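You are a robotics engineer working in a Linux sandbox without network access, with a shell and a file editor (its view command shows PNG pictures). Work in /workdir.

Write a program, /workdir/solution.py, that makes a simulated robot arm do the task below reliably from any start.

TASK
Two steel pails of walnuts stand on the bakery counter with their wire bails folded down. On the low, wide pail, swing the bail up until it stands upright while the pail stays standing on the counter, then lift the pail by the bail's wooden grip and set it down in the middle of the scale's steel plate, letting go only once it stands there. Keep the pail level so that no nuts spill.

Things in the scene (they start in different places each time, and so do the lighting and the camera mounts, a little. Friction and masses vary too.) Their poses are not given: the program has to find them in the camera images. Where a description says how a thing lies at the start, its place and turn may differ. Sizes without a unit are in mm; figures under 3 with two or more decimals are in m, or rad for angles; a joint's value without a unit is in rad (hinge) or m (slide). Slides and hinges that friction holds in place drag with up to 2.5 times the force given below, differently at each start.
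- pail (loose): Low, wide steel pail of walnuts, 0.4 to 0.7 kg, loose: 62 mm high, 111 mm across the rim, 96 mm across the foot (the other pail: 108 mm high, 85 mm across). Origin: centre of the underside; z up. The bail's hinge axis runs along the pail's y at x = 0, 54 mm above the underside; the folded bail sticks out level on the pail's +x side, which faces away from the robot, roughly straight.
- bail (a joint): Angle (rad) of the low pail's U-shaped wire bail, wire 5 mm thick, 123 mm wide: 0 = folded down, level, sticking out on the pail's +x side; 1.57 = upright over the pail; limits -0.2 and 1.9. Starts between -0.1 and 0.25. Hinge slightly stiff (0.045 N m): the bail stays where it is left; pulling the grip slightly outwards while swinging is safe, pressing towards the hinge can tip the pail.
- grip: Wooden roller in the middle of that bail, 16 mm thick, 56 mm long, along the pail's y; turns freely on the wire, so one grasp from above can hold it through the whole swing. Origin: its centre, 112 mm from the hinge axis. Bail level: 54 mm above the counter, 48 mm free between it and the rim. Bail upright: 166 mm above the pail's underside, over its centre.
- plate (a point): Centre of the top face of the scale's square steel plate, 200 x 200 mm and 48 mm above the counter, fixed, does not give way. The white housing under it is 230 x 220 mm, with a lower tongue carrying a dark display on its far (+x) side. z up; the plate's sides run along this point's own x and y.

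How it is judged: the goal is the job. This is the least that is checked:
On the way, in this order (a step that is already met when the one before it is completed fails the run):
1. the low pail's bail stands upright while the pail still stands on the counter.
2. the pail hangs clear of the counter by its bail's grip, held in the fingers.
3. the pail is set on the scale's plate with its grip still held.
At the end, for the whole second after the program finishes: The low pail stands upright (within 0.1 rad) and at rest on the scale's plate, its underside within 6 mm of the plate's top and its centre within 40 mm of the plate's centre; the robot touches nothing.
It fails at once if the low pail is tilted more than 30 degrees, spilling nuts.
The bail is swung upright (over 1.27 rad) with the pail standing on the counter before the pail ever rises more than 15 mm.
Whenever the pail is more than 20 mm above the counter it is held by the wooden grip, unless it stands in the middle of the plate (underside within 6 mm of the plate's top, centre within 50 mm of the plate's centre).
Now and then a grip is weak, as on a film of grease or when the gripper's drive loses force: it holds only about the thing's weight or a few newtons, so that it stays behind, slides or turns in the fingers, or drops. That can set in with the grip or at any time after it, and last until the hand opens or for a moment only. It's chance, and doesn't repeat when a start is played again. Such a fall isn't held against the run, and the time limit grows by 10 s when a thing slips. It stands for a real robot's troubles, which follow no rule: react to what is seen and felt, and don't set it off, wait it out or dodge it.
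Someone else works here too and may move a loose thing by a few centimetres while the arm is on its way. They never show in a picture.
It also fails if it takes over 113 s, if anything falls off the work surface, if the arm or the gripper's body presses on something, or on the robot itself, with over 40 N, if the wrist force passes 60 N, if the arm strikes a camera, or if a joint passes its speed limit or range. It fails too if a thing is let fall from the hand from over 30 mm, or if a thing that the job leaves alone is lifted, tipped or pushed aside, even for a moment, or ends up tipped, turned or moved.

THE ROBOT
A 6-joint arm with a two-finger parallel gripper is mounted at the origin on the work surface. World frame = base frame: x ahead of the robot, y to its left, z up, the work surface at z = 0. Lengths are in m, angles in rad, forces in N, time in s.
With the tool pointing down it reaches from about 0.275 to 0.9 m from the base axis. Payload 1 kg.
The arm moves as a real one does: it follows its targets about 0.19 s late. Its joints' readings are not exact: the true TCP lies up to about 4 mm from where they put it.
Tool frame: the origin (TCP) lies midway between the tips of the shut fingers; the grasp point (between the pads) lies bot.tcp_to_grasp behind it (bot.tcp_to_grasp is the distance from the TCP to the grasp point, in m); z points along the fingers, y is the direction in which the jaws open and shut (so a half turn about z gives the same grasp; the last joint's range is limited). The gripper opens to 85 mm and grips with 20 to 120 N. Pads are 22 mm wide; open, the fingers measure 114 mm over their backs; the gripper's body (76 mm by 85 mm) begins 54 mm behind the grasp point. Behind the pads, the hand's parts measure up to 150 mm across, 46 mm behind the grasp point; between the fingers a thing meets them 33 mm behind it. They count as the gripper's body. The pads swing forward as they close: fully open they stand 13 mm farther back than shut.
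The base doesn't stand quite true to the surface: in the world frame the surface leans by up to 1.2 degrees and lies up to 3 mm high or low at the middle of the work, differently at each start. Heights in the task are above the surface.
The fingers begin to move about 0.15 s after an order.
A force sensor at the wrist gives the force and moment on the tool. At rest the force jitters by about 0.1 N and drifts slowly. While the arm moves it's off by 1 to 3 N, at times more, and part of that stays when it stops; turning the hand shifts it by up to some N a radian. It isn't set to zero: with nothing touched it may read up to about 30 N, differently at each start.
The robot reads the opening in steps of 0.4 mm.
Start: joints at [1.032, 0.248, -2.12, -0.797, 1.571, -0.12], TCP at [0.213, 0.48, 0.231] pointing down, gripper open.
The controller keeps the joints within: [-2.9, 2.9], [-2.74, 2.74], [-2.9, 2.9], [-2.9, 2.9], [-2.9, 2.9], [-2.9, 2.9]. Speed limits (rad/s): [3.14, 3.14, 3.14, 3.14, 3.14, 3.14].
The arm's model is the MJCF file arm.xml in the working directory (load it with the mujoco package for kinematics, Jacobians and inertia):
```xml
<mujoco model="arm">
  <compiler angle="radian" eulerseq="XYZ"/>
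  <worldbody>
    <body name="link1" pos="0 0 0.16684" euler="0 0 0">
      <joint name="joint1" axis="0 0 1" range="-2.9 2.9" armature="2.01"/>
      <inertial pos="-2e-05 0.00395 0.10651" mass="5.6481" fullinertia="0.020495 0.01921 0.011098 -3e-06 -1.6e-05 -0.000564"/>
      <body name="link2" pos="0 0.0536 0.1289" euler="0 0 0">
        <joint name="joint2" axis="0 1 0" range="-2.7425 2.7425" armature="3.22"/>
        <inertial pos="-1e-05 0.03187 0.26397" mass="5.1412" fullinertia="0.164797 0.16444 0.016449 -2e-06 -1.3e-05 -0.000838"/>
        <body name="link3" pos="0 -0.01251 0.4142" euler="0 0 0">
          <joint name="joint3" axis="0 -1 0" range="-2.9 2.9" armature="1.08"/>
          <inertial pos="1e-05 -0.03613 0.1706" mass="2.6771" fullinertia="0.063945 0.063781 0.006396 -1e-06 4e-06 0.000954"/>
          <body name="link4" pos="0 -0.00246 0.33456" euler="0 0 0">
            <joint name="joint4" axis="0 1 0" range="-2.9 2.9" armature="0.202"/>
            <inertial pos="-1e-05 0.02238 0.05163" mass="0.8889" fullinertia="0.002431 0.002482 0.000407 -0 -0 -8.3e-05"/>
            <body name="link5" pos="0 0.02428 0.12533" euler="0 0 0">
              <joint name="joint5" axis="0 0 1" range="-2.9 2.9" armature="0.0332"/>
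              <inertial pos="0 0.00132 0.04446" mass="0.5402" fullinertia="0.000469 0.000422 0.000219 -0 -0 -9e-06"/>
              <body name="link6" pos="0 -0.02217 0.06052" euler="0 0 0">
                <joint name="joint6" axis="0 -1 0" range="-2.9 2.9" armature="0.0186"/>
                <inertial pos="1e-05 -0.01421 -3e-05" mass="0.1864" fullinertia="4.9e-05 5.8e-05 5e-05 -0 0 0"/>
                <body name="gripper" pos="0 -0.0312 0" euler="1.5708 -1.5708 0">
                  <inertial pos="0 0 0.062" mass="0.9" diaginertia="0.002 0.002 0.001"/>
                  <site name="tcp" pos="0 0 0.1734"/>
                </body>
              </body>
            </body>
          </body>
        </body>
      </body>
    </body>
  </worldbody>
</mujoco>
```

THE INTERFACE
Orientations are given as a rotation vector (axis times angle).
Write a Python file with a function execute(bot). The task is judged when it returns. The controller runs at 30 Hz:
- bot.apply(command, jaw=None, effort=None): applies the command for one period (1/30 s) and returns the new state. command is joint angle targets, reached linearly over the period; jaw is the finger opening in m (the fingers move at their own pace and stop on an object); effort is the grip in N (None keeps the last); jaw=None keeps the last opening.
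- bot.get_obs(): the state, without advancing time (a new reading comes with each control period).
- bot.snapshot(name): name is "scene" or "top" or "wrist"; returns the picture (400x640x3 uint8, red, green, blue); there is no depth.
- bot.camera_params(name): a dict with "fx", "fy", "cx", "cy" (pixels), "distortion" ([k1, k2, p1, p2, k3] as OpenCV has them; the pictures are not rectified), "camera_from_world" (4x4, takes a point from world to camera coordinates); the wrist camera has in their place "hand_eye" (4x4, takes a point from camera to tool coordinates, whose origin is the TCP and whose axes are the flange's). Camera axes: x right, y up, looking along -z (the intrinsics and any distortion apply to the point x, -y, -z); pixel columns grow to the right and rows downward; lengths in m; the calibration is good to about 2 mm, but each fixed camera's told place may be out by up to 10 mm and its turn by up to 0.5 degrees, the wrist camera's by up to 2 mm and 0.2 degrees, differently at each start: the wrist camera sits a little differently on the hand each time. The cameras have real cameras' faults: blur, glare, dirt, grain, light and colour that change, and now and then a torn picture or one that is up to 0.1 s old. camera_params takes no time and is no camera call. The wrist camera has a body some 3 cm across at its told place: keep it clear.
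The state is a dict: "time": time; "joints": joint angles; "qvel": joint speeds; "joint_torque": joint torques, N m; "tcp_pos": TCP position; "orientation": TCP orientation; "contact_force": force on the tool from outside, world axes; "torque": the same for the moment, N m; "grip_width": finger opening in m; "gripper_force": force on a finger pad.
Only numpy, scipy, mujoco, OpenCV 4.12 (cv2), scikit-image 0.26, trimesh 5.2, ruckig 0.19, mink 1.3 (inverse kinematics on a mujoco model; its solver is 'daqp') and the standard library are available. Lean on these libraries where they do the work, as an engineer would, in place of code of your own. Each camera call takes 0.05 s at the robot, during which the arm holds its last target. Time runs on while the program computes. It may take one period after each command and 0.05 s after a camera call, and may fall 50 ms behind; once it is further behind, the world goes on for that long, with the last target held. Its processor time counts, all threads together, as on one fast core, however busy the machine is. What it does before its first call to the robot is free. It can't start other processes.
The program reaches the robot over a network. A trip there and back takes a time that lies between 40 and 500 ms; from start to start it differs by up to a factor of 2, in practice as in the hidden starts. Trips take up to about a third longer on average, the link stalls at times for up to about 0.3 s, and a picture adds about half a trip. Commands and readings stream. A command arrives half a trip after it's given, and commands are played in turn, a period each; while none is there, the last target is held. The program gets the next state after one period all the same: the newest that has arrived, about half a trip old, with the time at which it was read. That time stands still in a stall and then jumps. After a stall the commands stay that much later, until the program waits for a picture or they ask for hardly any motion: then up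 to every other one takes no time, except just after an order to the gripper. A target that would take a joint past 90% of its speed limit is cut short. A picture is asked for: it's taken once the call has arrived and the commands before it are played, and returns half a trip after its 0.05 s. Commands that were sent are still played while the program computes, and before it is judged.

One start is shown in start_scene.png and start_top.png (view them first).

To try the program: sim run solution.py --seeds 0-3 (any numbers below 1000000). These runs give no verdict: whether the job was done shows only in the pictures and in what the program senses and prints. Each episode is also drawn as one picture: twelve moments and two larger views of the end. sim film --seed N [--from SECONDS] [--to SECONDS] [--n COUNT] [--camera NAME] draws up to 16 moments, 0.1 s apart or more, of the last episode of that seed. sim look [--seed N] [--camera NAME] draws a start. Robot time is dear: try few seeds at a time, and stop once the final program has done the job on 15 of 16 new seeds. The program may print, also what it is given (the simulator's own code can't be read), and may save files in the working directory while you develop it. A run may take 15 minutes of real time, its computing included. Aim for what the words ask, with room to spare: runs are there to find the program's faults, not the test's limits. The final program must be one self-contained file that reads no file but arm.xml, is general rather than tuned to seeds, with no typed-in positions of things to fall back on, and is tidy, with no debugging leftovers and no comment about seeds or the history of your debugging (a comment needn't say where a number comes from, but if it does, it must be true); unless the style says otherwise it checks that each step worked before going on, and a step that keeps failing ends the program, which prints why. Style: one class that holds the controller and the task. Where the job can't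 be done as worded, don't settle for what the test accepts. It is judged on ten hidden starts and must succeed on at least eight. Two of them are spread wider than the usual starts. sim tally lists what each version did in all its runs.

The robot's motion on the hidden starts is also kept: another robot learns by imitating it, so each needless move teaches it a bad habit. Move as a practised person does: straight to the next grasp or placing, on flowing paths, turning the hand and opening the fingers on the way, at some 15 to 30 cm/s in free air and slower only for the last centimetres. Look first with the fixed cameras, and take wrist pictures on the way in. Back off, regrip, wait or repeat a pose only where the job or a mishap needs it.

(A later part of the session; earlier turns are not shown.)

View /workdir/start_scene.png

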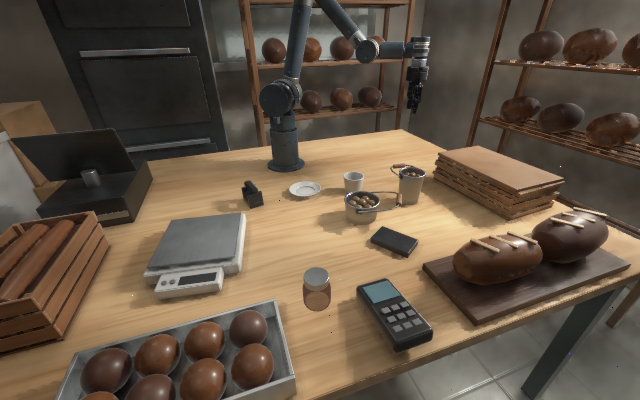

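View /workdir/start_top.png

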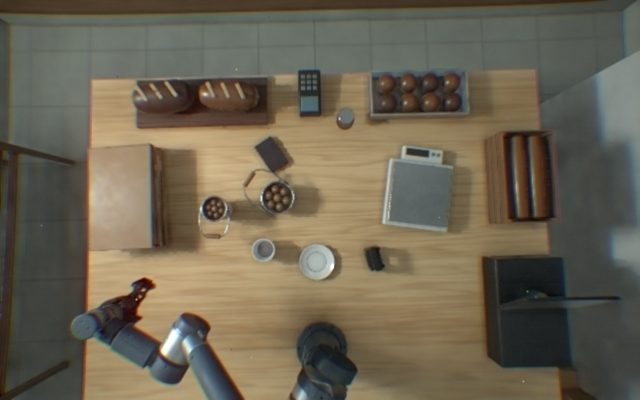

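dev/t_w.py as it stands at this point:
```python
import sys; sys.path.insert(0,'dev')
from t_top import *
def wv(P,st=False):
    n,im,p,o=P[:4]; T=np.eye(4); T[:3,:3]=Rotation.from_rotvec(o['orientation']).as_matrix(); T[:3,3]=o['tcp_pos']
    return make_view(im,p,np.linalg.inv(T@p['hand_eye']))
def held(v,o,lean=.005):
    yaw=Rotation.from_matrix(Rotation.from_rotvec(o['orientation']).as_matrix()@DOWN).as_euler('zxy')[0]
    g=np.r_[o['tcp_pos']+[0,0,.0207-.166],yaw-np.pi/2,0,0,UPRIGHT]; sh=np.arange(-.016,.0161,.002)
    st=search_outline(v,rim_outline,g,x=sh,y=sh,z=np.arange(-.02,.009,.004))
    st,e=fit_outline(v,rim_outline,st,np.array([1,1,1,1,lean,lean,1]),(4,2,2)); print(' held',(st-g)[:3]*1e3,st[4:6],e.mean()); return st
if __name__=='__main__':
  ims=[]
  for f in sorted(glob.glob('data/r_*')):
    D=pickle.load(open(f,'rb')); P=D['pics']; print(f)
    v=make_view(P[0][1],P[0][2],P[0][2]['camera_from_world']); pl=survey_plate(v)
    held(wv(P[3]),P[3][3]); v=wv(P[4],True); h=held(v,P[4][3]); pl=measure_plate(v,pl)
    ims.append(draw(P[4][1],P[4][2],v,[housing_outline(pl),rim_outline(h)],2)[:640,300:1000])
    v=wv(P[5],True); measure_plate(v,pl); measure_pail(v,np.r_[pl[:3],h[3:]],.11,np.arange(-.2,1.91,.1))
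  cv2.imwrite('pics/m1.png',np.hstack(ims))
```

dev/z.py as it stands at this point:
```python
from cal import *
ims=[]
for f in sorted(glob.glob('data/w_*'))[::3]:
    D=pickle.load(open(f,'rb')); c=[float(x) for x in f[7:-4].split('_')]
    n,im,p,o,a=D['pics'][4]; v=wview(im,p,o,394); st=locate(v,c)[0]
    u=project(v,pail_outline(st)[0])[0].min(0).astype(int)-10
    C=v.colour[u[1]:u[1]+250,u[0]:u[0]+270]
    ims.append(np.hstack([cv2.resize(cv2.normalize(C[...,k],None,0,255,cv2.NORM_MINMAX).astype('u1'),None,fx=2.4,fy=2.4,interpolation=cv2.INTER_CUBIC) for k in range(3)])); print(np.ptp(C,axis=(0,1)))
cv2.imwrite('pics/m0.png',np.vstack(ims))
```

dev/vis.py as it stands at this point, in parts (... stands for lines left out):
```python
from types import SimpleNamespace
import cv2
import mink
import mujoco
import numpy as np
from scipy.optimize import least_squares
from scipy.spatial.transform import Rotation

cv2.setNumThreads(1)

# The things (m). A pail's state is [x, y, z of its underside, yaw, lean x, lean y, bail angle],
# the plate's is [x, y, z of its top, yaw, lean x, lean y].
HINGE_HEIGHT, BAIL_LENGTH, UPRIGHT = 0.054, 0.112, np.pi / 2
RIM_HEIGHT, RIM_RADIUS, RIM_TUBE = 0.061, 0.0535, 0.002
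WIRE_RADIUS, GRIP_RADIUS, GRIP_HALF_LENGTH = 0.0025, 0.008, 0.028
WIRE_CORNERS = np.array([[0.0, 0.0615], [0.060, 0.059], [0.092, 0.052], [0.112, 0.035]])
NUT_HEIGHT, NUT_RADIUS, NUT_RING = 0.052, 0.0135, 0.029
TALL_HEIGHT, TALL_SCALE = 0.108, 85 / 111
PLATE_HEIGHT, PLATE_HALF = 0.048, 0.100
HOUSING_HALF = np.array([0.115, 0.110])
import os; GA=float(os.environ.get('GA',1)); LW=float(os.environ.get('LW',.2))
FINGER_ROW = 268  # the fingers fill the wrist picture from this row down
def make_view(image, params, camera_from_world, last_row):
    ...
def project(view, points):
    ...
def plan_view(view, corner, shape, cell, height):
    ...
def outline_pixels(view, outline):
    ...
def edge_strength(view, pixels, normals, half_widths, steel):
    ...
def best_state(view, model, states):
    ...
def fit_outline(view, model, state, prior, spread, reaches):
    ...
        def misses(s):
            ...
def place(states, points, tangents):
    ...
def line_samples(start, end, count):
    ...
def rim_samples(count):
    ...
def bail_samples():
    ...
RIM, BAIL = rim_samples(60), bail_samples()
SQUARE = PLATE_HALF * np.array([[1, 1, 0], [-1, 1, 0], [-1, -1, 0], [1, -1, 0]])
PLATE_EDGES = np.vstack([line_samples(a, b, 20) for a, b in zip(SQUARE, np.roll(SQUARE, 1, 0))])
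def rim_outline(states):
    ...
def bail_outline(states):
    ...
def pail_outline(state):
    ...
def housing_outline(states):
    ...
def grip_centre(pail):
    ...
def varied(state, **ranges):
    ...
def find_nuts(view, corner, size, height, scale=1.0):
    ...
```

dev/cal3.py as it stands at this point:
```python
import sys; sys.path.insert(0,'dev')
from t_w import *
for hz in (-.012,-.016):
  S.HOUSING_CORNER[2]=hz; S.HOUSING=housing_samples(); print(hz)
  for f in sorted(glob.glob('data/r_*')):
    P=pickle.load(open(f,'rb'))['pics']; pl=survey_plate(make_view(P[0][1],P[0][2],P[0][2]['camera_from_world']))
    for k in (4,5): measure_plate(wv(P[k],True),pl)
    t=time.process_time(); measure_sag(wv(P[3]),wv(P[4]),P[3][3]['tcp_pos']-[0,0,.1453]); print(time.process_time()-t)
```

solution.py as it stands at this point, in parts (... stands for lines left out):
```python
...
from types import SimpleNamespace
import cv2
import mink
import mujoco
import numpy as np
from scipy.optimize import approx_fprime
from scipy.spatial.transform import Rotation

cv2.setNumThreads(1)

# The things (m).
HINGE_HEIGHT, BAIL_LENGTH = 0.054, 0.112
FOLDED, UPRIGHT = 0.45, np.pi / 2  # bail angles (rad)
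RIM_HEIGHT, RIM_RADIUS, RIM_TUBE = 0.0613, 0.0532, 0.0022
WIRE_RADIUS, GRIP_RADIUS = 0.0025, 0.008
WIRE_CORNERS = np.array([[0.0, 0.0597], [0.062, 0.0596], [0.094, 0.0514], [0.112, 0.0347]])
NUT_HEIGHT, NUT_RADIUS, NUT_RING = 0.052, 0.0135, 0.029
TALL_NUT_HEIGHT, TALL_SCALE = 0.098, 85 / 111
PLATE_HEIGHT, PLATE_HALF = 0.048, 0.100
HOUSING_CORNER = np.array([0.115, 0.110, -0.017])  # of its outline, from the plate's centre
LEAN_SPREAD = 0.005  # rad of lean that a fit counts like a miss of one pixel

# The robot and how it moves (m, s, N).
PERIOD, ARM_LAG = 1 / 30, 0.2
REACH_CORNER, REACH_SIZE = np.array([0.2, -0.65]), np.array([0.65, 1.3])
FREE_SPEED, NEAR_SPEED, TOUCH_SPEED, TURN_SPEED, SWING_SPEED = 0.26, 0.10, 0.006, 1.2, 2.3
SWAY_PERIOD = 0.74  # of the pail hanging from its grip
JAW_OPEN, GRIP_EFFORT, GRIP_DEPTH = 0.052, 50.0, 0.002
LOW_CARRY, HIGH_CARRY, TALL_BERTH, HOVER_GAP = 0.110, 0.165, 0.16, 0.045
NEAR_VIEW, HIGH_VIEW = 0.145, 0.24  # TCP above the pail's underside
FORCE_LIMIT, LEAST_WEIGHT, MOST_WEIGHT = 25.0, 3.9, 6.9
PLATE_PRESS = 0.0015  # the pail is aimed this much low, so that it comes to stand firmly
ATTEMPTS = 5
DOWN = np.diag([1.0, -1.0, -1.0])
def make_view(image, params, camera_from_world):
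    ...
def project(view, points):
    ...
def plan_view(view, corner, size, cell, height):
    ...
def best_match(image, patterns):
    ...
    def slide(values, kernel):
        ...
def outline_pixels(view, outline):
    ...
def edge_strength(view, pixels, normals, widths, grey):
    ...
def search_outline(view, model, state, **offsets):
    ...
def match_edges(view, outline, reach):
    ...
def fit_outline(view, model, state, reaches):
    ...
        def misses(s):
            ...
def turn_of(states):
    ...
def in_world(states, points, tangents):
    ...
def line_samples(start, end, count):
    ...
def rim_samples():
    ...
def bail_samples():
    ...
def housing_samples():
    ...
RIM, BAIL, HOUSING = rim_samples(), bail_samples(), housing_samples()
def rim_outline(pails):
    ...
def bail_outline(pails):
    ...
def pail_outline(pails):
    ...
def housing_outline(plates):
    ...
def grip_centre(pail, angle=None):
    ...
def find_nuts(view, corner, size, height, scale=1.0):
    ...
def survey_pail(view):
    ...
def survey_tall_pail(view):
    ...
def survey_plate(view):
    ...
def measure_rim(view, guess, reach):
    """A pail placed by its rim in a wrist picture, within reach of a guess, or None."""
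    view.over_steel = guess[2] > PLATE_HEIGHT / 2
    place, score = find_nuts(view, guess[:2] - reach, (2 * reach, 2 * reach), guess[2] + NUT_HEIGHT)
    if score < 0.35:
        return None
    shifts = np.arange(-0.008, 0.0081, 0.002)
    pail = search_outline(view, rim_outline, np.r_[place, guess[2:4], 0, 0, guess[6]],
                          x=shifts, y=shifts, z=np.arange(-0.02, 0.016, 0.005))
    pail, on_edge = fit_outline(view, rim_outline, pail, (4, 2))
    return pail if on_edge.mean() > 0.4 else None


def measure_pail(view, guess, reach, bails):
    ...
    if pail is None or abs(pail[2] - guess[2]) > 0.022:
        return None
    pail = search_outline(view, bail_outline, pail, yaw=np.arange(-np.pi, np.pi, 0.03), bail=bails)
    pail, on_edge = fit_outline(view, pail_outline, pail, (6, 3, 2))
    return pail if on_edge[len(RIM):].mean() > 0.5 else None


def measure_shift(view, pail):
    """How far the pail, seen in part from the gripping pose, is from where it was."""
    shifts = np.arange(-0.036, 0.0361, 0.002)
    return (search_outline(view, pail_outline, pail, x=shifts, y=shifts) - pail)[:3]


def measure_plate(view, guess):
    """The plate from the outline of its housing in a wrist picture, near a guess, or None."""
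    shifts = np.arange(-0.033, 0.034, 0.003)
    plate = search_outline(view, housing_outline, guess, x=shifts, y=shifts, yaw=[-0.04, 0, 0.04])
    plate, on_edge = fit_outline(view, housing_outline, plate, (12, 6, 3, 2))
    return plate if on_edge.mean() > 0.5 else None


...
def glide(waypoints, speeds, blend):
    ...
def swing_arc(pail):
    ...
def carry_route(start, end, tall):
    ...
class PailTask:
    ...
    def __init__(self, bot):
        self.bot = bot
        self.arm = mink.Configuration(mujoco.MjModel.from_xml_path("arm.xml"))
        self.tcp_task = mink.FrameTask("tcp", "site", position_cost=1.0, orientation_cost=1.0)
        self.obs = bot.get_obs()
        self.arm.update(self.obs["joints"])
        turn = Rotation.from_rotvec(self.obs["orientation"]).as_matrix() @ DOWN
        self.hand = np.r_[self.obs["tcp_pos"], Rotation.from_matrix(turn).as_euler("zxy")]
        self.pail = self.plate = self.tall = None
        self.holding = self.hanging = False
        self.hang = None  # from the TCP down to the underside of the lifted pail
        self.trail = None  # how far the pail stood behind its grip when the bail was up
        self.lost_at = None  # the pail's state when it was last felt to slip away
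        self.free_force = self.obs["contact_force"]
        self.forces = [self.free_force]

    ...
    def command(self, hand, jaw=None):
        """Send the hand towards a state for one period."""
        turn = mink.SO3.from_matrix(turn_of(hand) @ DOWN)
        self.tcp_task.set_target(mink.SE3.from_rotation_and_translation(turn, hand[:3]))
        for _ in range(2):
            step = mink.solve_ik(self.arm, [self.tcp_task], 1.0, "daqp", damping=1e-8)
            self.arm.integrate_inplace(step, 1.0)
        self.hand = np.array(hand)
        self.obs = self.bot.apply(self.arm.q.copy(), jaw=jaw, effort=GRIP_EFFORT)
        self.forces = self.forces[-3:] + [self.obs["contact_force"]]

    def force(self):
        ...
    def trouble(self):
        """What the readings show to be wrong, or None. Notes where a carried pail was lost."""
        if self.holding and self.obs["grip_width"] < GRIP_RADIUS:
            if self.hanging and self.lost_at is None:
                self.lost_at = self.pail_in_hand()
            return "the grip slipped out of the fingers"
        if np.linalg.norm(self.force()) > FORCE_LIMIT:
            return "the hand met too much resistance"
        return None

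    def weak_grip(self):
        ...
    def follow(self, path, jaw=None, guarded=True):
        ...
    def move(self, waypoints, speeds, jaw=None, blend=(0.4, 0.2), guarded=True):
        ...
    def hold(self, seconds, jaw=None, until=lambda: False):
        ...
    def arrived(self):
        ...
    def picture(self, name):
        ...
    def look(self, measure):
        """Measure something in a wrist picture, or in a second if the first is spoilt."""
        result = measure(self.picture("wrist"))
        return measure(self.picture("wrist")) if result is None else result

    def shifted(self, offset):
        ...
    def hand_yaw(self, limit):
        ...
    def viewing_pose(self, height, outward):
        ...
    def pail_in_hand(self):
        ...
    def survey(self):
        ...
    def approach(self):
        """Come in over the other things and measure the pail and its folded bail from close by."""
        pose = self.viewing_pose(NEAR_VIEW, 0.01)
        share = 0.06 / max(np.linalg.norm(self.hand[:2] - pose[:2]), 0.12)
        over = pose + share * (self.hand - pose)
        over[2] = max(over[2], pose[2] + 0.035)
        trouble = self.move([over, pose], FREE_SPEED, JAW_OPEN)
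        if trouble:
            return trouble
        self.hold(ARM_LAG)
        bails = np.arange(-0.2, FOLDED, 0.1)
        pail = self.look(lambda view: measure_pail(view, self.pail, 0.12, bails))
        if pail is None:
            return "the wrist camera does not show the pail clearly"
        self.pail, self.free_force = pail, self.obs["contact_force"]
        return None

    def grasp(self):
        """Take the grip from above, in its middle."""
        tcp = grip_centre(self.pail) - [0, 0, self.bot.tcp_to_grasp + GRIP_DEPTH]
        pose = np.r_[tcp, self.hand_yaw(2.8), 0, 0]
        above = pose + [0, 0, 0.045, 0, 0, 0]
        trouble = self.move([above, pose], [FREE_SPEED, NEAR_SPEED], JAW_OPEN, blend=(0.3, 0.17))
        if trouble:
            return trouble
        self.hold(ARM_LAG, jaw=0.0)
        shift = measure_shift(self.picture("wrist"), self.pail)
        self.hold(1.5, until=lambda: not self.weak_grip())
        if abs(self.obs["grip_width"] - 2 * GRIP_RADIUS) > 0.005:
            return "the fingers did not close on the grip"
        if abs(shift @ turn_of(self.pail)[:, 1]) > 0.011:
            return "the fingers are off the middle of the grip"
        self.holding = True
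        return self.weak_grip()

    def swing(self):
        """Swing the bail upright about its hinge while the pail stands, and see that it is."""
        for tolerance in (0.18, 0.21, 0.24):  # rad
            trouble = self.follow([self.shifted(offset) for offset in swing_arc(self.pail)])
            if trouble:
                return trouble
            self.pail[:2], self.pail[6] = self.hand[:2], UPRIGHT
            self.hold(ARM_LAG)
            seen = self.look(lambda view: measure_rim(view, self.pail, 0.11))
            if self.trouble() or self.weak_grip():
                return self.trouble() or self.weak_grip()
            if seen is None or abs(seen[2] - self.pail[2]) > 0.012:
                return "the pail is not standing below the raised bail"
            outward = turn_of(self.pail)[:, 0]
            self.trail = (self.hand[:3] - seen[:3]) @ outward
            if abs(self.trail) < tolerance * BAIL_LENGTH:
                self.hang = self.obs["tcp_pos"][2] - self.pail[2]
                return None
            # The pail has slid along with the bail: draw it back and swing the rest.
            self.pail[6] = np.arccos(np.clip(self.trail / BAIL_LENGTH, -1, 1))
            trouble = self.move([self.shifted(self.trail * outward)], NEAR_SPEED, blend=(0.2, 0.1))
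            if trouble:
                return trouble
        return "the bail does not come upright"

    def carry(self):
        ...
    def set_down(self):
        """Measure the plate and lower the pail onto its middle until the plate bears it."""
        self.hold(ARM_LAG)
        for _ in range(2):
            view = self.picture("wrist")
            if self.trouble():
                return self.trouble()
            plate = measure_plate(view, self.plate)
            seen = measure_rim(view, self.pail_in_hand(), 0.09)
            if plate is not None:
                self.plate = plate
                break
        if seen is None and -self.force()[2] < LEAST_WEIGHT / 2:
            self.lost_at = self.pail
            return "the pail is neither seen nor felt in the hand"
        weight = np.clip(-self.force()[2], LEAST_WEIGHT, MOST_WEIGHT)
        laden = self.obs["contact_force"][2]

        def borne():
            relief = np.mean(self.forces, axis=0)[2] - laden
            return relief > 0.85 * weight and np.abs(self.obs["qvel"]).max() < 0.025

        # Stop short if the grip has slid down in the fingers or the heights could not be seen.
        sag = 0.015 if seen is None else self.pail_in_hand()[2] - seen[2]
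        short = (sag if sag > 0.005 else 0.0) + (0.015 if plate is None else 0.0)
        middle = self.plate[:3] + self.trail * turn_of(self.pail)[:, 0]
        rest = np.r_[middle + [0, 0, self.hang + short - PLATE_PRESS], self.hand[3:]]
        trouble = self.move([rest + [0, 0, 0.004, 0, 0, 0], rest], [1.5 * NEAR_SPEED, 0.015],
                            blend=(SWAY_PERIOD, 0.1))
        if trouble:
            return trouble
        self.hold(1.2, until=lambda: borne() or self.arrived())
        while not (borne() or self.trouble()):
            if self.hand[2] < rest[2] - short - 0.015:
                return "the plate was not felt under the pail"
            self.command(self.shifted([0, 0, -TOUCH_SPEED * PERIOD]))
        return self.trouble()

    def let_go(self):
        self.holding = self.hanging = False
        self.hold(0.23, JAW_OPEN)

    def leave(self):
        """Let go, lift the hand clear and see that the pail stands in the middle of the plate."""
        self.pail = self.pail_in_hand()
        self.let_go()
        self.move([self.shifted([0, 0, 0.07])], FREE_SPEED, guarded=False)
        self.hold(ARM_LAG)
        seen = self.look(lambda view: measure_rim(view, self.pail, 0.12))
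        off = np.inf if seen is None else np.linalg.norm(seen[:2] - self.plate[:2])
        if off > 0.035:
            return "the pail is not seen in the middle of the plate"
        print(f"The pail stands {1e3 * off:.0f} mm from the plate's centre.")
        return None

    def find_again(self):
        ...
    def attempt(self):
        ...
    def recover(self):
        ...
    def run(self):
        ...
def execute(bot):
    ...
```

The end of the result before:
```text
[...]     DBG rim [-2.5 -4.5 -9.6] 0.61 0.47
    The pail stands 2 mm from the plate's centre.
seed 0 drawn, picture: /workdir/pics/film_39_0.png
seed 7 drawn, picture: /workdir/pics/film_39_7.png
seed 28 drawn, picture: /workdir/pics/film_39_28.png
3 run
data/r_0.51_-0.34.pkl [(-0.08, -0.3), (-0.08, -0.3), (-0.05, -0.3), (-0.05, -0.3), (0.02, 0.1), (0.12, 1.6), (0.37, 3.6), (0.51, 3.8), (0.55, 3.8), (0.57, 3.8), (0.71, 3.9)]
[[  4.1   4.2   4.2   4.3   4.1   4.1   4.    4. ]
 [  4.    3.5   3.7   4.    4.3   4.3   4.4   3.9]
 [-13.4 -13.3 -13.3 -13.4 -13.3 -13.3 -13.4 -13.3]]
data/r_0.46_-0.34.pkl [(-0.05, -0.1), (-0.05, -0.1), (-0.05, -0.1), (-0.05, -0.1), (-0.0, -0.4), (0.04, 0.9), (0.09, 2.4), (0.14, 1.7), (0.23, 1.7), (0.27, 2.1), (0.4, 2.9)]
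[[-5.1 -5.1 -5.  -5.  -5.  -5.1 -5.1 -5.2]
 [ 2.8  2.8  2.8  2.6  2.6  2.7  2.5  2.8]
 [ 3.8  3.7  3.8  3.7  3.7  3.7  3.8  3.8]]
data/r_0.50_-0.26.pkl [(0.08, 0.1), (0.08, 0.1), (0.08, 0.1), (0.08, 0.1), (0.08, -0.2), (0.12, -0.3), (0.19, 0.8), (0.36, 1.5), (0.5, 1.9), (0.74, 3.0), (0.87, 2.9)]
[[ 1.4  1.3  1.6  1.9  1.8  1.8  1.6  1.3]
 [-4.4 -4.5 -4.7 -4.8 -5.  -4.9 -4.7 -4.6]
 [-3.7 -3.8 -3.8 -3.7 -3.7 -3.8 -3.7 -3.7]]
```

```bash
cd /workdir; cat > dev/t_sag.py <<'E'
import sys; sys.path.insert(0,'dev')
from t_w import *
def sag(before, after, end):
    (column,row), lower = project(before, np.array([end, end-[0,0,.01]]))[0]
    patch=cv2.getRectSubPix(before.colour[...,1].copy(),(25,41),(column,row))
    around=cv2.getRectSubPix(after.colour[...,1].copy(),(41,101),(column,row))
    _,score,_,at=cv2.minMaxLoc(cv2.matchTemplate(around,patch,cv2.TM_CCOEFF_NORMED))
    return round(10*(at[1]-30)/(lower[1]-row),1),at[0]-8,round(score,2),round(column),round(row)
ims=[]
for f in sorted(glob.glob('old/r_*')+glob.glob('data/r_*')):
    P=pickle.load(open(f,'rb'))['pics']
    H=[p for p in P[2:] if p[3]['grip_width']<.02 and p[3]['tcp_pos'][2]>.12]
    a,b=H[-2:]; o=a[3]; R=Rotation.from_rotvec(o['orientation']).as_matrix()
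    r=sag(wv(a),wv(b),o['tcp_pos']+R@[.028,0,-.0207]); print(f,r)
    ims.append(np.vstack([x[1][180:280,310:400,::-1] for x in (a,b)]))
cv2.imwrite('pics/m0.png',np.vstack([np.hstack(ims[:14]),np.hstack(ims[-14:])]))
E
python dev/t_sag.py
```

View /workdir/pics/m0.png

```text
data/r_0.46_-0.34.pkl (np.float64(-3.6), -2, 0.96, 349, 235)
data/r_0.50_-0.26.pkl (np.float64(-0.9), 0, 0.98, 349, 235)
data/r_0.51_-0.34.pkl (np.float64(-0.0), -1, 0.94, 349, 235)
old/r_0.42_-0.34.pkl (np.float64(-0.0), 0, 0.98, 349, 235)
old/r_0.44_-0.26.pkl (np.float64(-1.8), -1, 0.97, 349, 235)
old/r_0.44_-0.31.pkl (np.float64(-0.9), -1, 0.97, 349, 235)
old/r_0.47_-0.23.pkl (np.float64(-0.0), 0, 0.99, 349, 235)
old/r_0.47_-0.37.pkl (np.float64(0.9), 1, 0.95, 349, 235)
old/r_0.48_-0.45.pkl (np.float64(-0.0), -1, 0.98, 349, 235)
old/r_0.49_-0.30.pkl (np.float64(-0.0), 0, 0.98, 349, 235)
old/r_0.49_-0.39.pkl (np.float64(-1.8), -1, 0.94, 349, 235)
old/r_0.50_-0.25.pkl (np.float64(-1.8), -1, 0.97, 349, 235)
old/r_0.50_-0.26.pkl (np.float64(-0.9), 0, 0.98, 349, 235)
old/r_0.50_-0.31.pkl (np.float64(-0.0), -1, 0.99, 349, 235)
old/r_0.51_-0.28.pkl (np.float64(-2.7), -1, 0.97, 349, 235)
old/r_0.51_-0.29.pkl (np.float64(-1.8), -1, 0.95, 349, 235)
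old/r_0.51_-0.34.pkl (np.float64(-0.9), 0, 0.92, 349, 235)
old/r_0.51_-0.39.pkl (np.float64(1.8), 0, 0.99, 349, 235)
old/r_0.55_-0.32.pkl (np.float64(-0.9), 0, 0.96, 349, 235)
old/r_0.56_-0.25.pkl (np.float64(-1.8), 0, 0.95, 349, 235)
old/r_0.56_-0.28.pkl (np.float64(-0.0), 0, 0.96, 349, 235)
old/r_0.56_-0.34.pkl (np.float64(1.8), -1, 0.97, 349, 235)
old/r_0.57_-0.23.pkl (np.float64(0.9), 0, 0.95, 349, 235)
old/r_0.57_-0.30.pkl (np.float64(-0.0), 0, 0.97, 349, 235)
old/r_0.57_-0.38.pkl (np.float64(-1.8), -2, 0.96, 349, 235)
```

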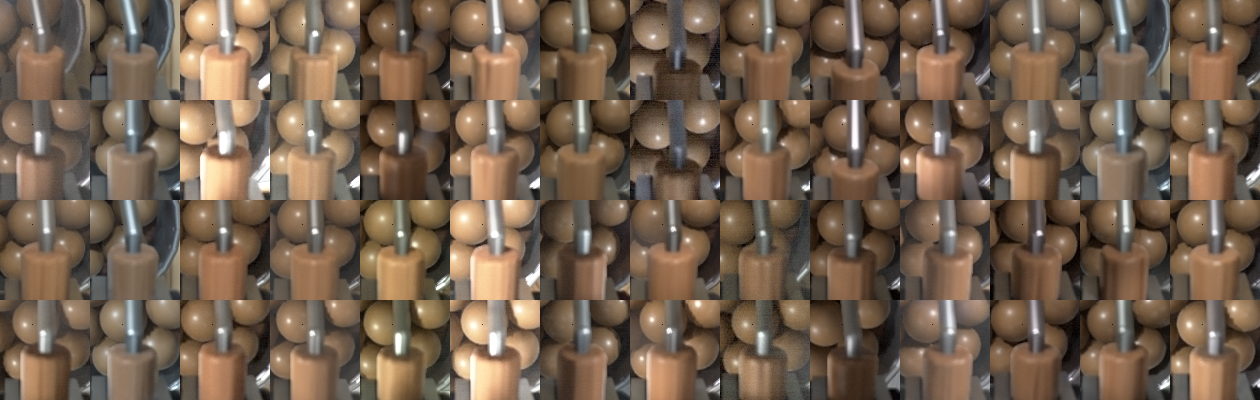

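```bash
cd /workdir; python - <<'E'
s=open('solution.py').read()
def rep(a,b):
    global s
    assert s.count(a)==1,(a,s.count(a)); s=s.replace(a,b)
rep("0.006, 1.2, 2.3","0.006, 1.5, 2.3")
rep("PERIOD, ARM_LAG = 1 / 30, 0.2","PERIOD, SETTLE = 1 / 30, 0.23"); s=s.replace("ARM_LAG","SETTLE")
rep("        over[2] = max(over[2], pose[2] + 0.035)\n","        over[2:] = max(over[2], pose[2] + 0.035), *pose[3:]\n")
rep("WIRE_RADIUS, GRIP_RADIUS = 0.0025, 0.008","WIRE_RADIUS, GRIP_RADIUS, GRIP_HALF_LENGTH = 0.0025, 0.008, 0.028")
rep("    if score < 0.35:","    if score < 0.3:")
rep('''    pail = search_outline(view, rim_outline, np.r_[place, guess[2:4], 0, 0, guess[6]],
                          x=shifts, y=shifts, z=np.arange(-0.02, 0.016, 0.005))
''','''    heights = np.linspace(-1, 1, 7) * (0.006 if view.over_steel else 0.015)
    pail = search_outline(view, rim_outline, np.r_[place, guess[2:4], 0, 0, guess[6]],
                          x=shifts, y=shifts, z=heights)
''')
rep('''def measure_plate(''','''def measure_sag(before, after, grip_end):
    """How far the grip's near end slid down in the fingers between two pictures, or None."""
    pixel, lowered = project(before, np.array([grip_end, grip_end - [0, 0, 0.01]]))[0]
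    patch, around = (cv2.getRectSubPix(view.colour[..., 1].copy(), size, pixel.tolist())
                     for view, size in ((before, (25, 41)), (after, (41, 101))))
    _, score, _, (_, row) = cv2.minMaxLoc(cv2.matchTemplate(around, patch, cv2.TM_CCOEFF_NORMED))
    rows_moved = row - (len(around) - len(patch)) / 2
    return 0.01 * rows_moved / (lowered[1] - pixel[1]) if score > 0.75 else None


def locate_on_plate(view, plate):
    """How far the pail is from the plate's centre, from its nuts in a wrist picture, or None."""
    place, score = find_nuts(view, plate[:2] - 0.12, (0.24, 0.24), plate[2] + NUT_HEIGHT)
    return np.linalg.norm(place - plate[:2]) if score > 0.33 else None


def measure_plate(''')
rep('''        seen = self.look(lambda view: measure_rim(view, self.pail, 0.12))
        off = np.inf if seen is None else np.linalg.norm(seen[:2] - self.plate[:2])
        if off > 0.035:''','''        off = self.look(lambda view: locate_on_plate(view, self.plate))
        if off is None or off > 0.035:''')
rep('''        result = measure(self.picture("wrist"))
        return measure(self.picture("wrist")) if result is None else result
''','''        for _ in range(2):
            self.view = self.picture("wrist")
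            result = measure(self.view)
            if result is not None:
                break
        return result
''')
rep('''        self.holding = self.hanging = False
        self.hang =''','''        self.view = None  # the last wrist picture that something was measured in
        self.before_lift = None  # a wrist picture of the held grip, and where its near end was
        self.holding = self.hanging = False
        self.hang =''')
rep("abs(seen[2] - self.pail[2]) > 0.012","seen[2] - self.pail[2] > 0.010")
rep('''                self.hang = self.obs["tcp_pos"][2] - self.pail[2]
''','''                self.hang = self.obs["tcp_pos"][2] - self.pail[2]
                grip_end = [GRIP_HALF_LENGTH, 0, self.bot.tcp_to_grasp + GRIP_DEPTH]
                self.before_lift = self.view, self.obs["tcp_pos"] + turn_of(self.hand) @ grip_end
''')
a=s.index('''        for _ in range(2):
            view = self.picture("wrist")
            if self.trouble'''); b=s.index("            self.lost_at = self.pail\n")
s=s[:a]+'''        plate = self.look(lambda view: measure_plate(view, self.plate))
        if self.trouble():
            return self.trouble()
        if plate is not None:
            self.plate = plate
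        sag = measure_sag(*self.before_lift, self.view)
        if sag is None and -self.force()[2] < LEAST_WEIGHT / 2:
'''+s[b:]
rep("def measure_sag(before, after, grip_end)","def measure_sag(before, grip_end, after)")
rep('''        sag = 0.015 if seen is None else self.pail_in_hand()[2] - seen[2]
        short = (sag if sag > 0.005 else 0.0) + (0.015 if plate is None else 0.0)
''','''        short = 0.02 if sag is None else 1.15 * sag * (sag > 0.003)
        short += 0.015 * (plate is None)
''')
open('solution.py','w').write(s)
E
awk 'length>100{print FILENAME": "FNR}' solution.py; grep -n DBG solution.py
cat > dev/diag_tail.py <<'E'

def _wrap(name):
    f=globals()[name]
    def g(*a):
        r=f(*a); print('  ',name,None if r is None else np.round(r,4)); return r
    globals()[name]=g
for _n in ('measure_sag','measure_shift'): _wrap(_n)
_Base = PailTask
class PailTask(_Base):
    fired=False; n=0
    def command(self, hand, jaw=None):
        super().command(hand, jaw)
    def carry(self):
        if not self.fired:
            # let the roller sit 9 mm lower in the pads than in the reference picture
            self.fired=True; self.holding=False; self.hold(.5,0.022); self.move([self.shifted([0,0,.009])],.05); self.hold(.3); self.hold(1.2,0.0); self.holding=True
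        return super().carry()
E
cat solution.py dev/diag_tail.py > dev/fault.py; sim run dev/fault.py --seeds 99
```

```text
seed 99: ran (23.05 s, 0.37 s of it while the program computed)
  peaks (forces smoothed over 0.04 s; joint_speed as a share of its limit): {'wrist_N': 14.09, 'joint_speed': 0.24}; upsets: ['pail was moved 22 mm at 3.1 s']
  printed:
       measure_shift [-0.002  0.002  0.   ]
       measure_sag 0.0108
    The pail stands 4 mm from the plate's centre.
seed 99 drawn, picture: /workdir/pics/film_40_99.png
1 run
```

```bash
cd /workdir; sed -i 's/else 1.15 \* sag \* (sag/else sag * (sag/' solution.py; sim run solution.py --seeds 1000-1007 | grep -v printed:
```

```text
seed 1000: ran (20.16 s, 0.39 s of it while the program computed)
  peaks (forces smoothed over 0.04 s; joint_speed as a share of its limit): {'wrist_N': 7.96, 'joint_speed': 0.27}; upsets: ['pail was moved 30 mm at 3.1 s']
    The pail stands 0 mm from the plate's centre.
seed 1001: ran (19.21 s, 0.37 s of it while the program computed)
  peaks (forces smoothed over 0.04 s; joint_speed as a share of its limit): {'wrist_N': 6.28, 'joint_speed': 0.45}; upsets: ['pail was moved 31 mm at 2.8 s']
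    The pail stands 3 mm from the plate's centre.
seed 1002: ran (17.32 s, 0.4 s of it while the program computed)
  peaks (forces smoothed over 0.04 s; joint_speed as a share of its limit): {'wrist_N': 7.45, 'joint_speed': 0.26}
    The pail stands 4 mm from the plate's centre.
seed 1003: ran (19.54 s, 0.41 s of it while the program computed)
  peaks (forces smoothed over 0.04 s; joint_speed as a share of its limit): {'wrist_N': 6.22, 'joint_speed': 0.26}; upsets: ['pail was moved 34 mm at 2.3 s']
    The pail stands 4 mm from the plate's centre.
seed 1004: ran (19.44 s, 0.37 s of it while the program computed)
  peaks (forces smoothed over 0.04 s; joint_speed as a share of its limit): {'wrist_N': 11.5, 'joint_speed': 0.26}; upsets: ['pail was moved 32 mm at 2.4 s']
    The pail stands 4 mm from the plate's centre.
seed 1005: ran (18.51 s, 0.41 s of it while the program computed)
  peaks (forces smoothed over 0.04 s; joint_speed as a share of its limit): {'wrist_N': 6.68, 'joint_speed': 0.29}
    The pail stands 3 mm from the plate's centre.
seed 1006: ran (20.23 s, 0.48 s of it while the program computed)
  peaks (forces smoothed over 0.04 s; joint_speed as a share of its limit): {'wrist_N': 7.12, 'joint_speed': 0.23}; upsets: ['pail was moved 27 mm at 4.1 s']
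    The pail stands 3 mm from the plate's centre.
seed 1007: ran (19.29 s, 0.42 s of it while the program computed)
  peaks (forces smoothed over 0.04 s; joint_speed as a share of its limit): {'wrist_N': 6.51, 'joint_speed': 0.22}; upsets: ['pail was moved 19 mm at 2.9 s']
    The pail stands 0 mm from the plate's centre.
seed 1000 drawn, picture: /workdir/pics/film_48_1000.png
seed 1001 drawn, picture: /workdir/pics/film_48_1001.png
seed 1002 drawn, picture: /workdir/pics/film_48_1002.png
seed 1003 drawn, picture: /workdir/pics/film_48_1003.png
seed 1004 drawn, picture: /workdir/pics/film_48_1004.png
seed 1005 drawn, picture: /workdir/pics/film_48_1005.png
seed 1006 drawn, picture: /workdir/pics/film_48_1006.png
seed 1007 drawn, picture: /workdir/pics/film_48_1007.png
8 run
```

```bash
cd /workdir; sim film --seed 1004 --from 4.5 --to 12 --n 16 --camera scene; sim run solution.py --seeds 1008-1015 | grep -v -e printed: -e drawn
```

View /workdir/pics/film_48_1004.png

```text
picture: /workdir/pics/part_1_1004.png
seed 1008: ran (19.07 s, 0.38 s of it while the program computed)
  peaks (forces smoothed over 0.04 s; joint_speed as a share of its limit): {'wrist_N': 6.29, 'joint_speed': 0.27}; upsets: ['pail was moved 19 mm at 3.3 s']
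    The pail stands 3 mm from the plate's centre.
seed 1009: ran (17.7 s, 0.41 s of it while the program computed)
  peaks (forces smoothed over 0.04 s; joint_speed as a share of its limit): {'wrist_N': 6.24, 'joint_speed': 0.33}; upsets: ['pail was moved 32 mm at 3.2 s']
    The pail stands 3 mm from the plate's centre.
seed 1010: ran (19.75 s, 0.43 s of it while the program computed)
  peaks (forces smoothed over 0.04 s; joint_speed as a share of its limit): {'wrist_N': 6.11, 'joint_speed': 0.36}
    The pail stands 3 mm from the plate's centre.
seed 1011: ran (17.46 s, 0.4 s of it while the program computed)
  peaks (forces smoothed over 0.04 s; joint_speed as a share of its limit): {'wrist_N': 6.75, 'joint_speed': 0.23}; upsets: ['pail was moved 32 mm at 3.2 s']
    The pail stands 0 mm from the plate's centre.
seed 1012: ran (19.12 s, 0.37 s of it while the program computed)
  peaks (forces smoothed over 0.04 s; joint_speed as a share of its limit): {'wrist_N': 6.26, 'joint_speed': 0.31}
    The pail stands 0 mm from the plate's centre.
seed 1013: ran (17.32 s, 0.39 s of it while the program computed)
  peaks (forces smoothed over 0.04 s; joint_speed as a share of its limit): {'wrist_N': 6.19, 'joint_speed': 0.19}; upsets: ['pail was moved 30 mm at 2.4 s']
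    The pail stands 3 mm from the plate's centre.
seed 1014: ran (19.9 s, 0.44 s of it while the program computed)
  peaks (forces smoothed over 0.04 s; joint_speed as a share of its limit): {'wrist_N': 12.8, 'joint_speed': 0.21}
    The pail stands 3 mm from the plate's centre.
seed 1015: ran (19.17 s, 0.42 s of it while the program computed)
  peaks (forces smoothed over 0.04 s; joint_speed as a share of its limit): {'wrist_N': 7.85, 'joint_speed': 0.2}; upsets: ['pail was moved 29 mm at 3.4 s']
    The pail stands 9 mm from the plate's centre.
8 run
```

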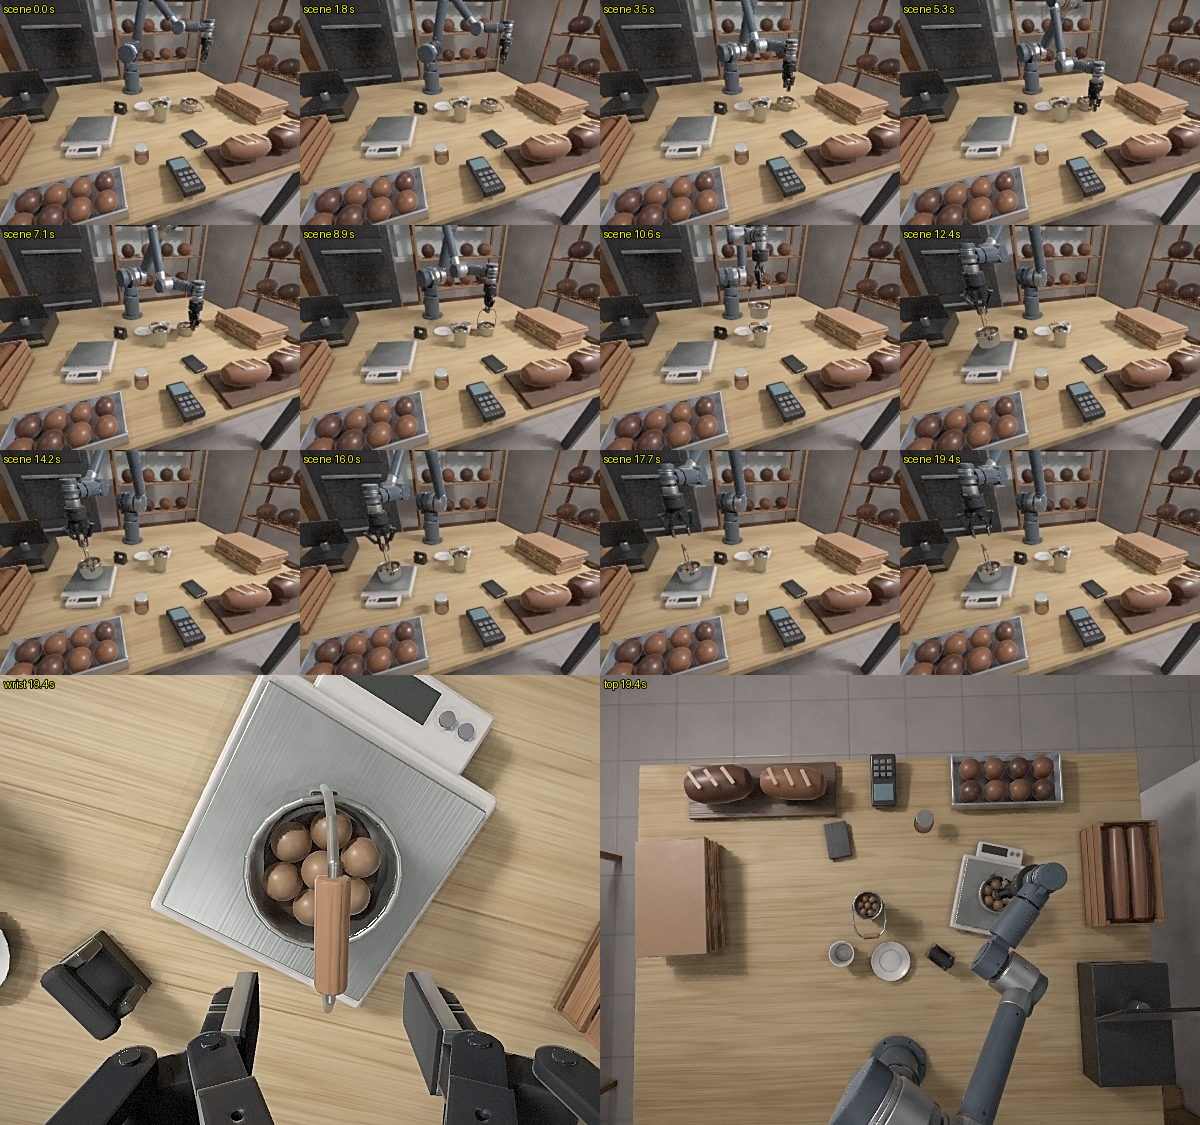

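```bash
cd /workdir; python - <<'E'
import cv2,numpy as np,glob
T=[];D=[]
for s in range(1000,1016):
    im=cv2.imread(glob.glob(f'pics/film_*_{s}.png')[0])
    a,b=im[0:225,0:300],im[450:675,900:1200]
    d=cv2.resize(np.clip(cv2.absdiff(a,b).astype(int)*3,0,255).astype('u1')[70:190,50:230],(270,180))
    T.append(np.hstack([cv2.resize(im[675:1050,130:520],(187,180)),d]))
cv2.imwrite('pics/m0.png',np.vstack([np.hstack(T[i*4:i*4+4]) for i in range(4)]))
E
sim tally | tail -n 30; sed -n '/def swing(self)/,/def let_go/p' solution.py; python - <<'E'
import re,ast
s=open('/workdir/solution.py').read(); names=re.findall(r'\b[A-Z][A-Z_]{2,}\b',s)
print([n for n in set(names) if names.count(n)==1],[f.name for f in ast.walk(ast.parse(s)) if isinstance(f,ast.FunctionDef) and s.count(f.name)==1])
E
```

View /workdir/pics/m0.png

View /workdir/pics/part_1_1004.png

```text
version 1, dev/cap.py: 4 runs, on seeds 0-3; peak wrist force 1 N, highest fall 0 mm, largest shift of a thing to be left alone 0 mm
version 2, dev/cap2.py: 4 runs, on seeds 0,9,11,13; peak wrist force 2 N, highest fall 0 mm, largest shift of a thing to be left alone 0 mm
version 3, solution.py: 3 runs, on seeds 0-1,11; peak wrist force 11 N, highest fall 0 mm, largest shift of a thing to be left alone 0 mm
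version 4, solution.py: 4 runs, on seeds 2,9,12-13; peak wrist force 10 N, highest fall 0 mm, largest shift of a thing to be left alone 0 mm
version 5, dev/fault.py: 4 runs, on seeds 3-5,7; peak wrist force 10 N, highest fall 0 mm, largest shift of a thing to be left alone 8 mm
version 6, solution.py: 6 runs, on seeds 5,7,21,34,44,99; peak wrist force 10 N, highest fall 0 mm, largest shift of a thing to be left alone 1 mm
version 7, solution.py: 8 runs, on seeds 7,200-206; peak wrist force 13 N, highest fall 0 mm, largest shift of a thing to be left alone 0 mm
version 8, solution.py: 1 runs, on seeds 7; peak wrist force 9 N, highest fall 0 mm, largest shift of a thing to be left alone 0 mm
version 9, dev/fault.py: 2 runs, on seeds 16,28; peak wrist force 11 N, highest fall 48 mm, largest shift of a thing to be left alone 0 mm
version 10, dev/solution_dbg.py: 3 runs, on seeds 0,7,28; peak wrist force 12 N, highest fall 0 mm, largest shift of a thing to be left alone 0 mm
version 11, dev/fault.py: 1 runs, on seeds 99; peak wrist force 14 N, highest fall 0 mm, largest shift of a thing to be left alone 0 mm
version 12, solution.py as it stands: 16 runs, on seeds 1000-1015; peak wrist force 13 N, highest fall 0 mm, largest shift of a thing to be left alone 0 mm
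    def swing(self):
        """Swing the bail upright about its hinge while the pail stands, and see that it is."""
        for tolerance in (0.18, 0.21, 0.24):  # rad
            trouble = self.follow([self.shifted(offset) for offset in swing_arc(self.pail)])
            if trouble:
                return trouble
            self.pail[:2], self.pail[6] = self.hand[:2], UPRIGHT
            self.hold(SETTLE)
            seen = self.look(lambda view: measure_rim(view, self.pail, 0.11))
            if self.trouble() or self.weak_grip():
                return self.trouble() or self.weak_grip()
            if seen is None or seen[2] - self.pail[2] > 0.010:
                return "the pail is not standing below the raised bail"
            outward = turn_of(self.pail)[:, 0]
            self.trail = (self.hand[:3] - seen[:3]) @ outward
            if abs(self.trail) < tolerance * BAIL_LENGTH:
                self.hang = self.obs["tcp_pos"][2] - self.pail[2]
                grip_end = [GRIP_HALF_LENGTH, 0, self.bot.tcp_to_grasp + GRIP_DEPTH]
                self.before_lift = self.view, self.obs["tcp_pos"] + turn_of(self.hand) @ grip_end
                return None
            # The pail has slid along with the bail: draw it back and swing the rest.
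            self.pail[6] = np.arccos(np.clip(self.trail / BAIL_LENGTH, -1, 1))
            trouble = self.move([self.shifted(self.trail * outward)], NEAR_SPEED, blend=(0.2, 0.1))
            if trouble:
                return trouble
        return "the bail does not come upright"

    def carry(self):
        """Lift the pail and bring it over the plate."""
        self.hanging = True
        start = self.hand[:3] - [0, 0, self.hang]
        route = np.array(carry_route(start, self.plate[:3], self.tall))
        # The hand turns with the base, so that the last joint stays within its range.
        turns = np.arctan2(route[:, 1], route[:, 0]) - np.arctan2(start[1], start[0])
        path = self.hand + np.c_[route - start, turns, np.zeros((len(route), 2))]
        self.pail[3] += turns[-1]
        return self.move(path[1:], FREE_SPEED, blend=(SWAY_PERIOD, 0.27))

    def set_down(self):
        """Measure the plate and lower the pail onto its middle until the plate bears it."""
        self.hold(SETTLE)
        plate = self.look(lambda view: measure_plate(view, self.plate))
        if self.trouble():
            return self.trouble()
        if plate is not None:
            self.plate = plate
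        sag = measure_sag(*self.before_lift, self.view)
        if sag is None and -self.force()[2] < LEAST_WEIGHT / 2:
            self.lost_at = self.pail
            return "the pail is neither seen nor felt in the hand"
        weight = np.clip(-self.force()[2], LEAST_WEIGHT, MOST_WEIGHT)
        laden = self.obs["contact_force"][2]

        def borne():
            relief = np.mean(self.forces, axis=0)[2] - laden
            return relief > 0.85 * weight and np.abs(self.obs["qvel"]).max() < 0.025

        # Stop short if the grip has slid down in the fingers or the heights could not be seen.
        short = 0.02 if sag is None else sag * (sag > 0.003)
        short += 0.015 * (plate is None)
        middle = self.plate[:3] + self.trail * turn_of(self.pail)[:, 0]
        rest = np.r_[middle + [0, 0, self.hang + short - PLATE_PRESS], self.hand[3:]]
        trouble = self.move([rest + [0, 0, 0.004, 0, 0, 0], rest], [1.5 * NEAR_SPEED, 0.015],
                            blend=(SWAY_PERIOD, 0.1))
        if trouble:
            return trouble
        self.hold(1.2, until=lambda: borne() or self.arrived())
        while not (borne() or self.trouble()):
            if self.hand[2] < rest[2] - short - 0.015:
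                return "the plate was not felt under the pail"
            self.command(self.shifted([0, 0, -TOUCH_SPEED * PERIOD]))
        return self.trouble()

    def let_go(self):
['TM_CCOEFF_NORMED', 'BORDER_REPLICATE', 'WARP_INVERSE_MAP', 'BORDER_CONSTANT'] ['execute', '__init__']
```

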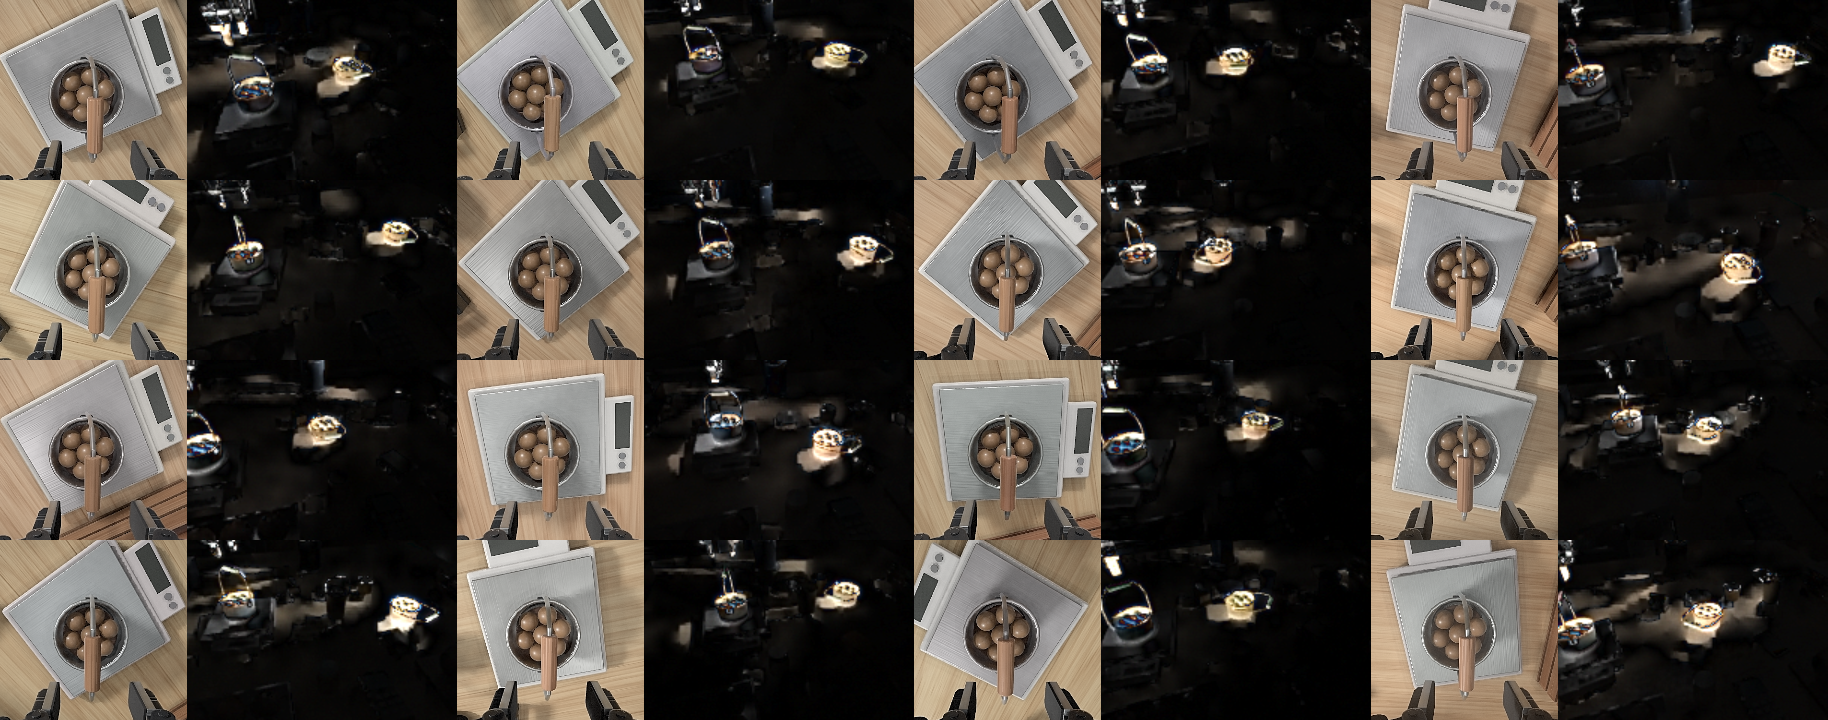

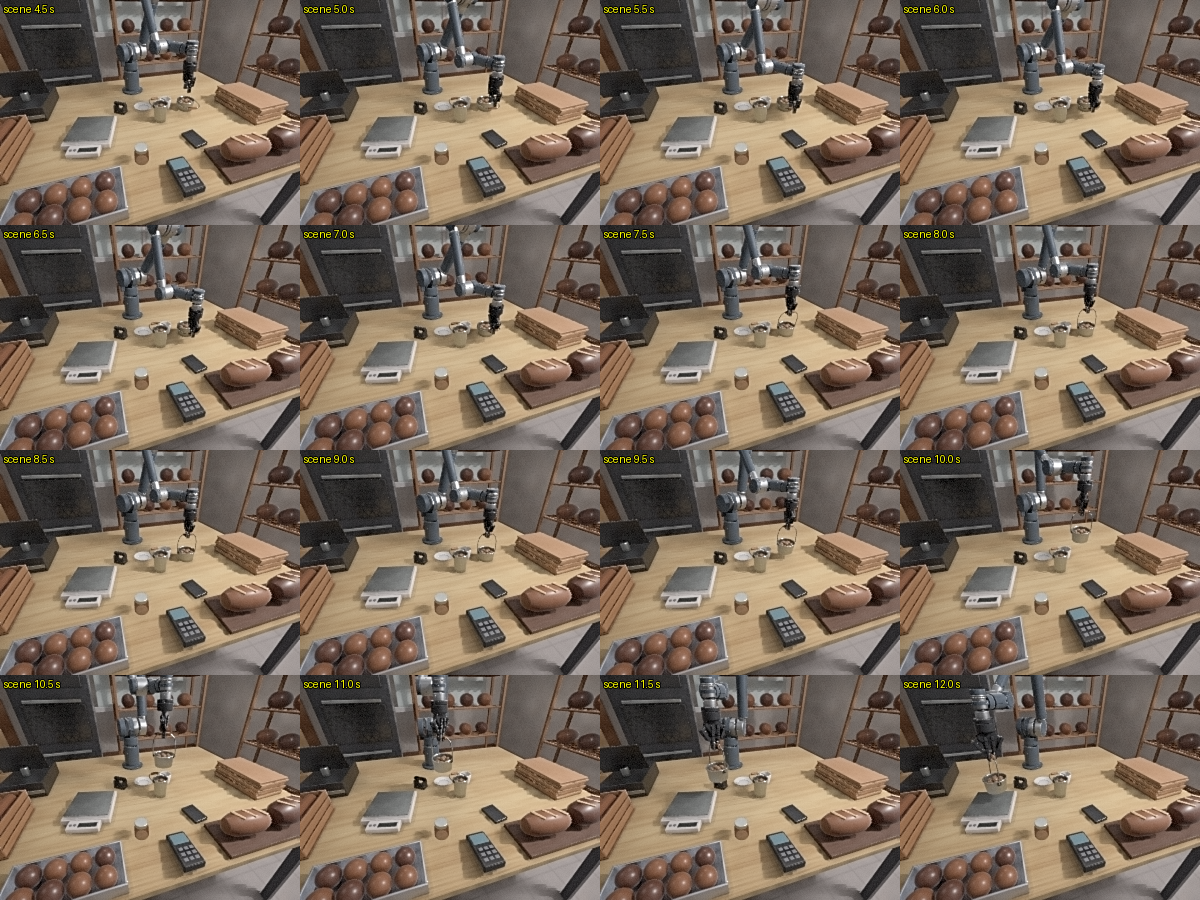

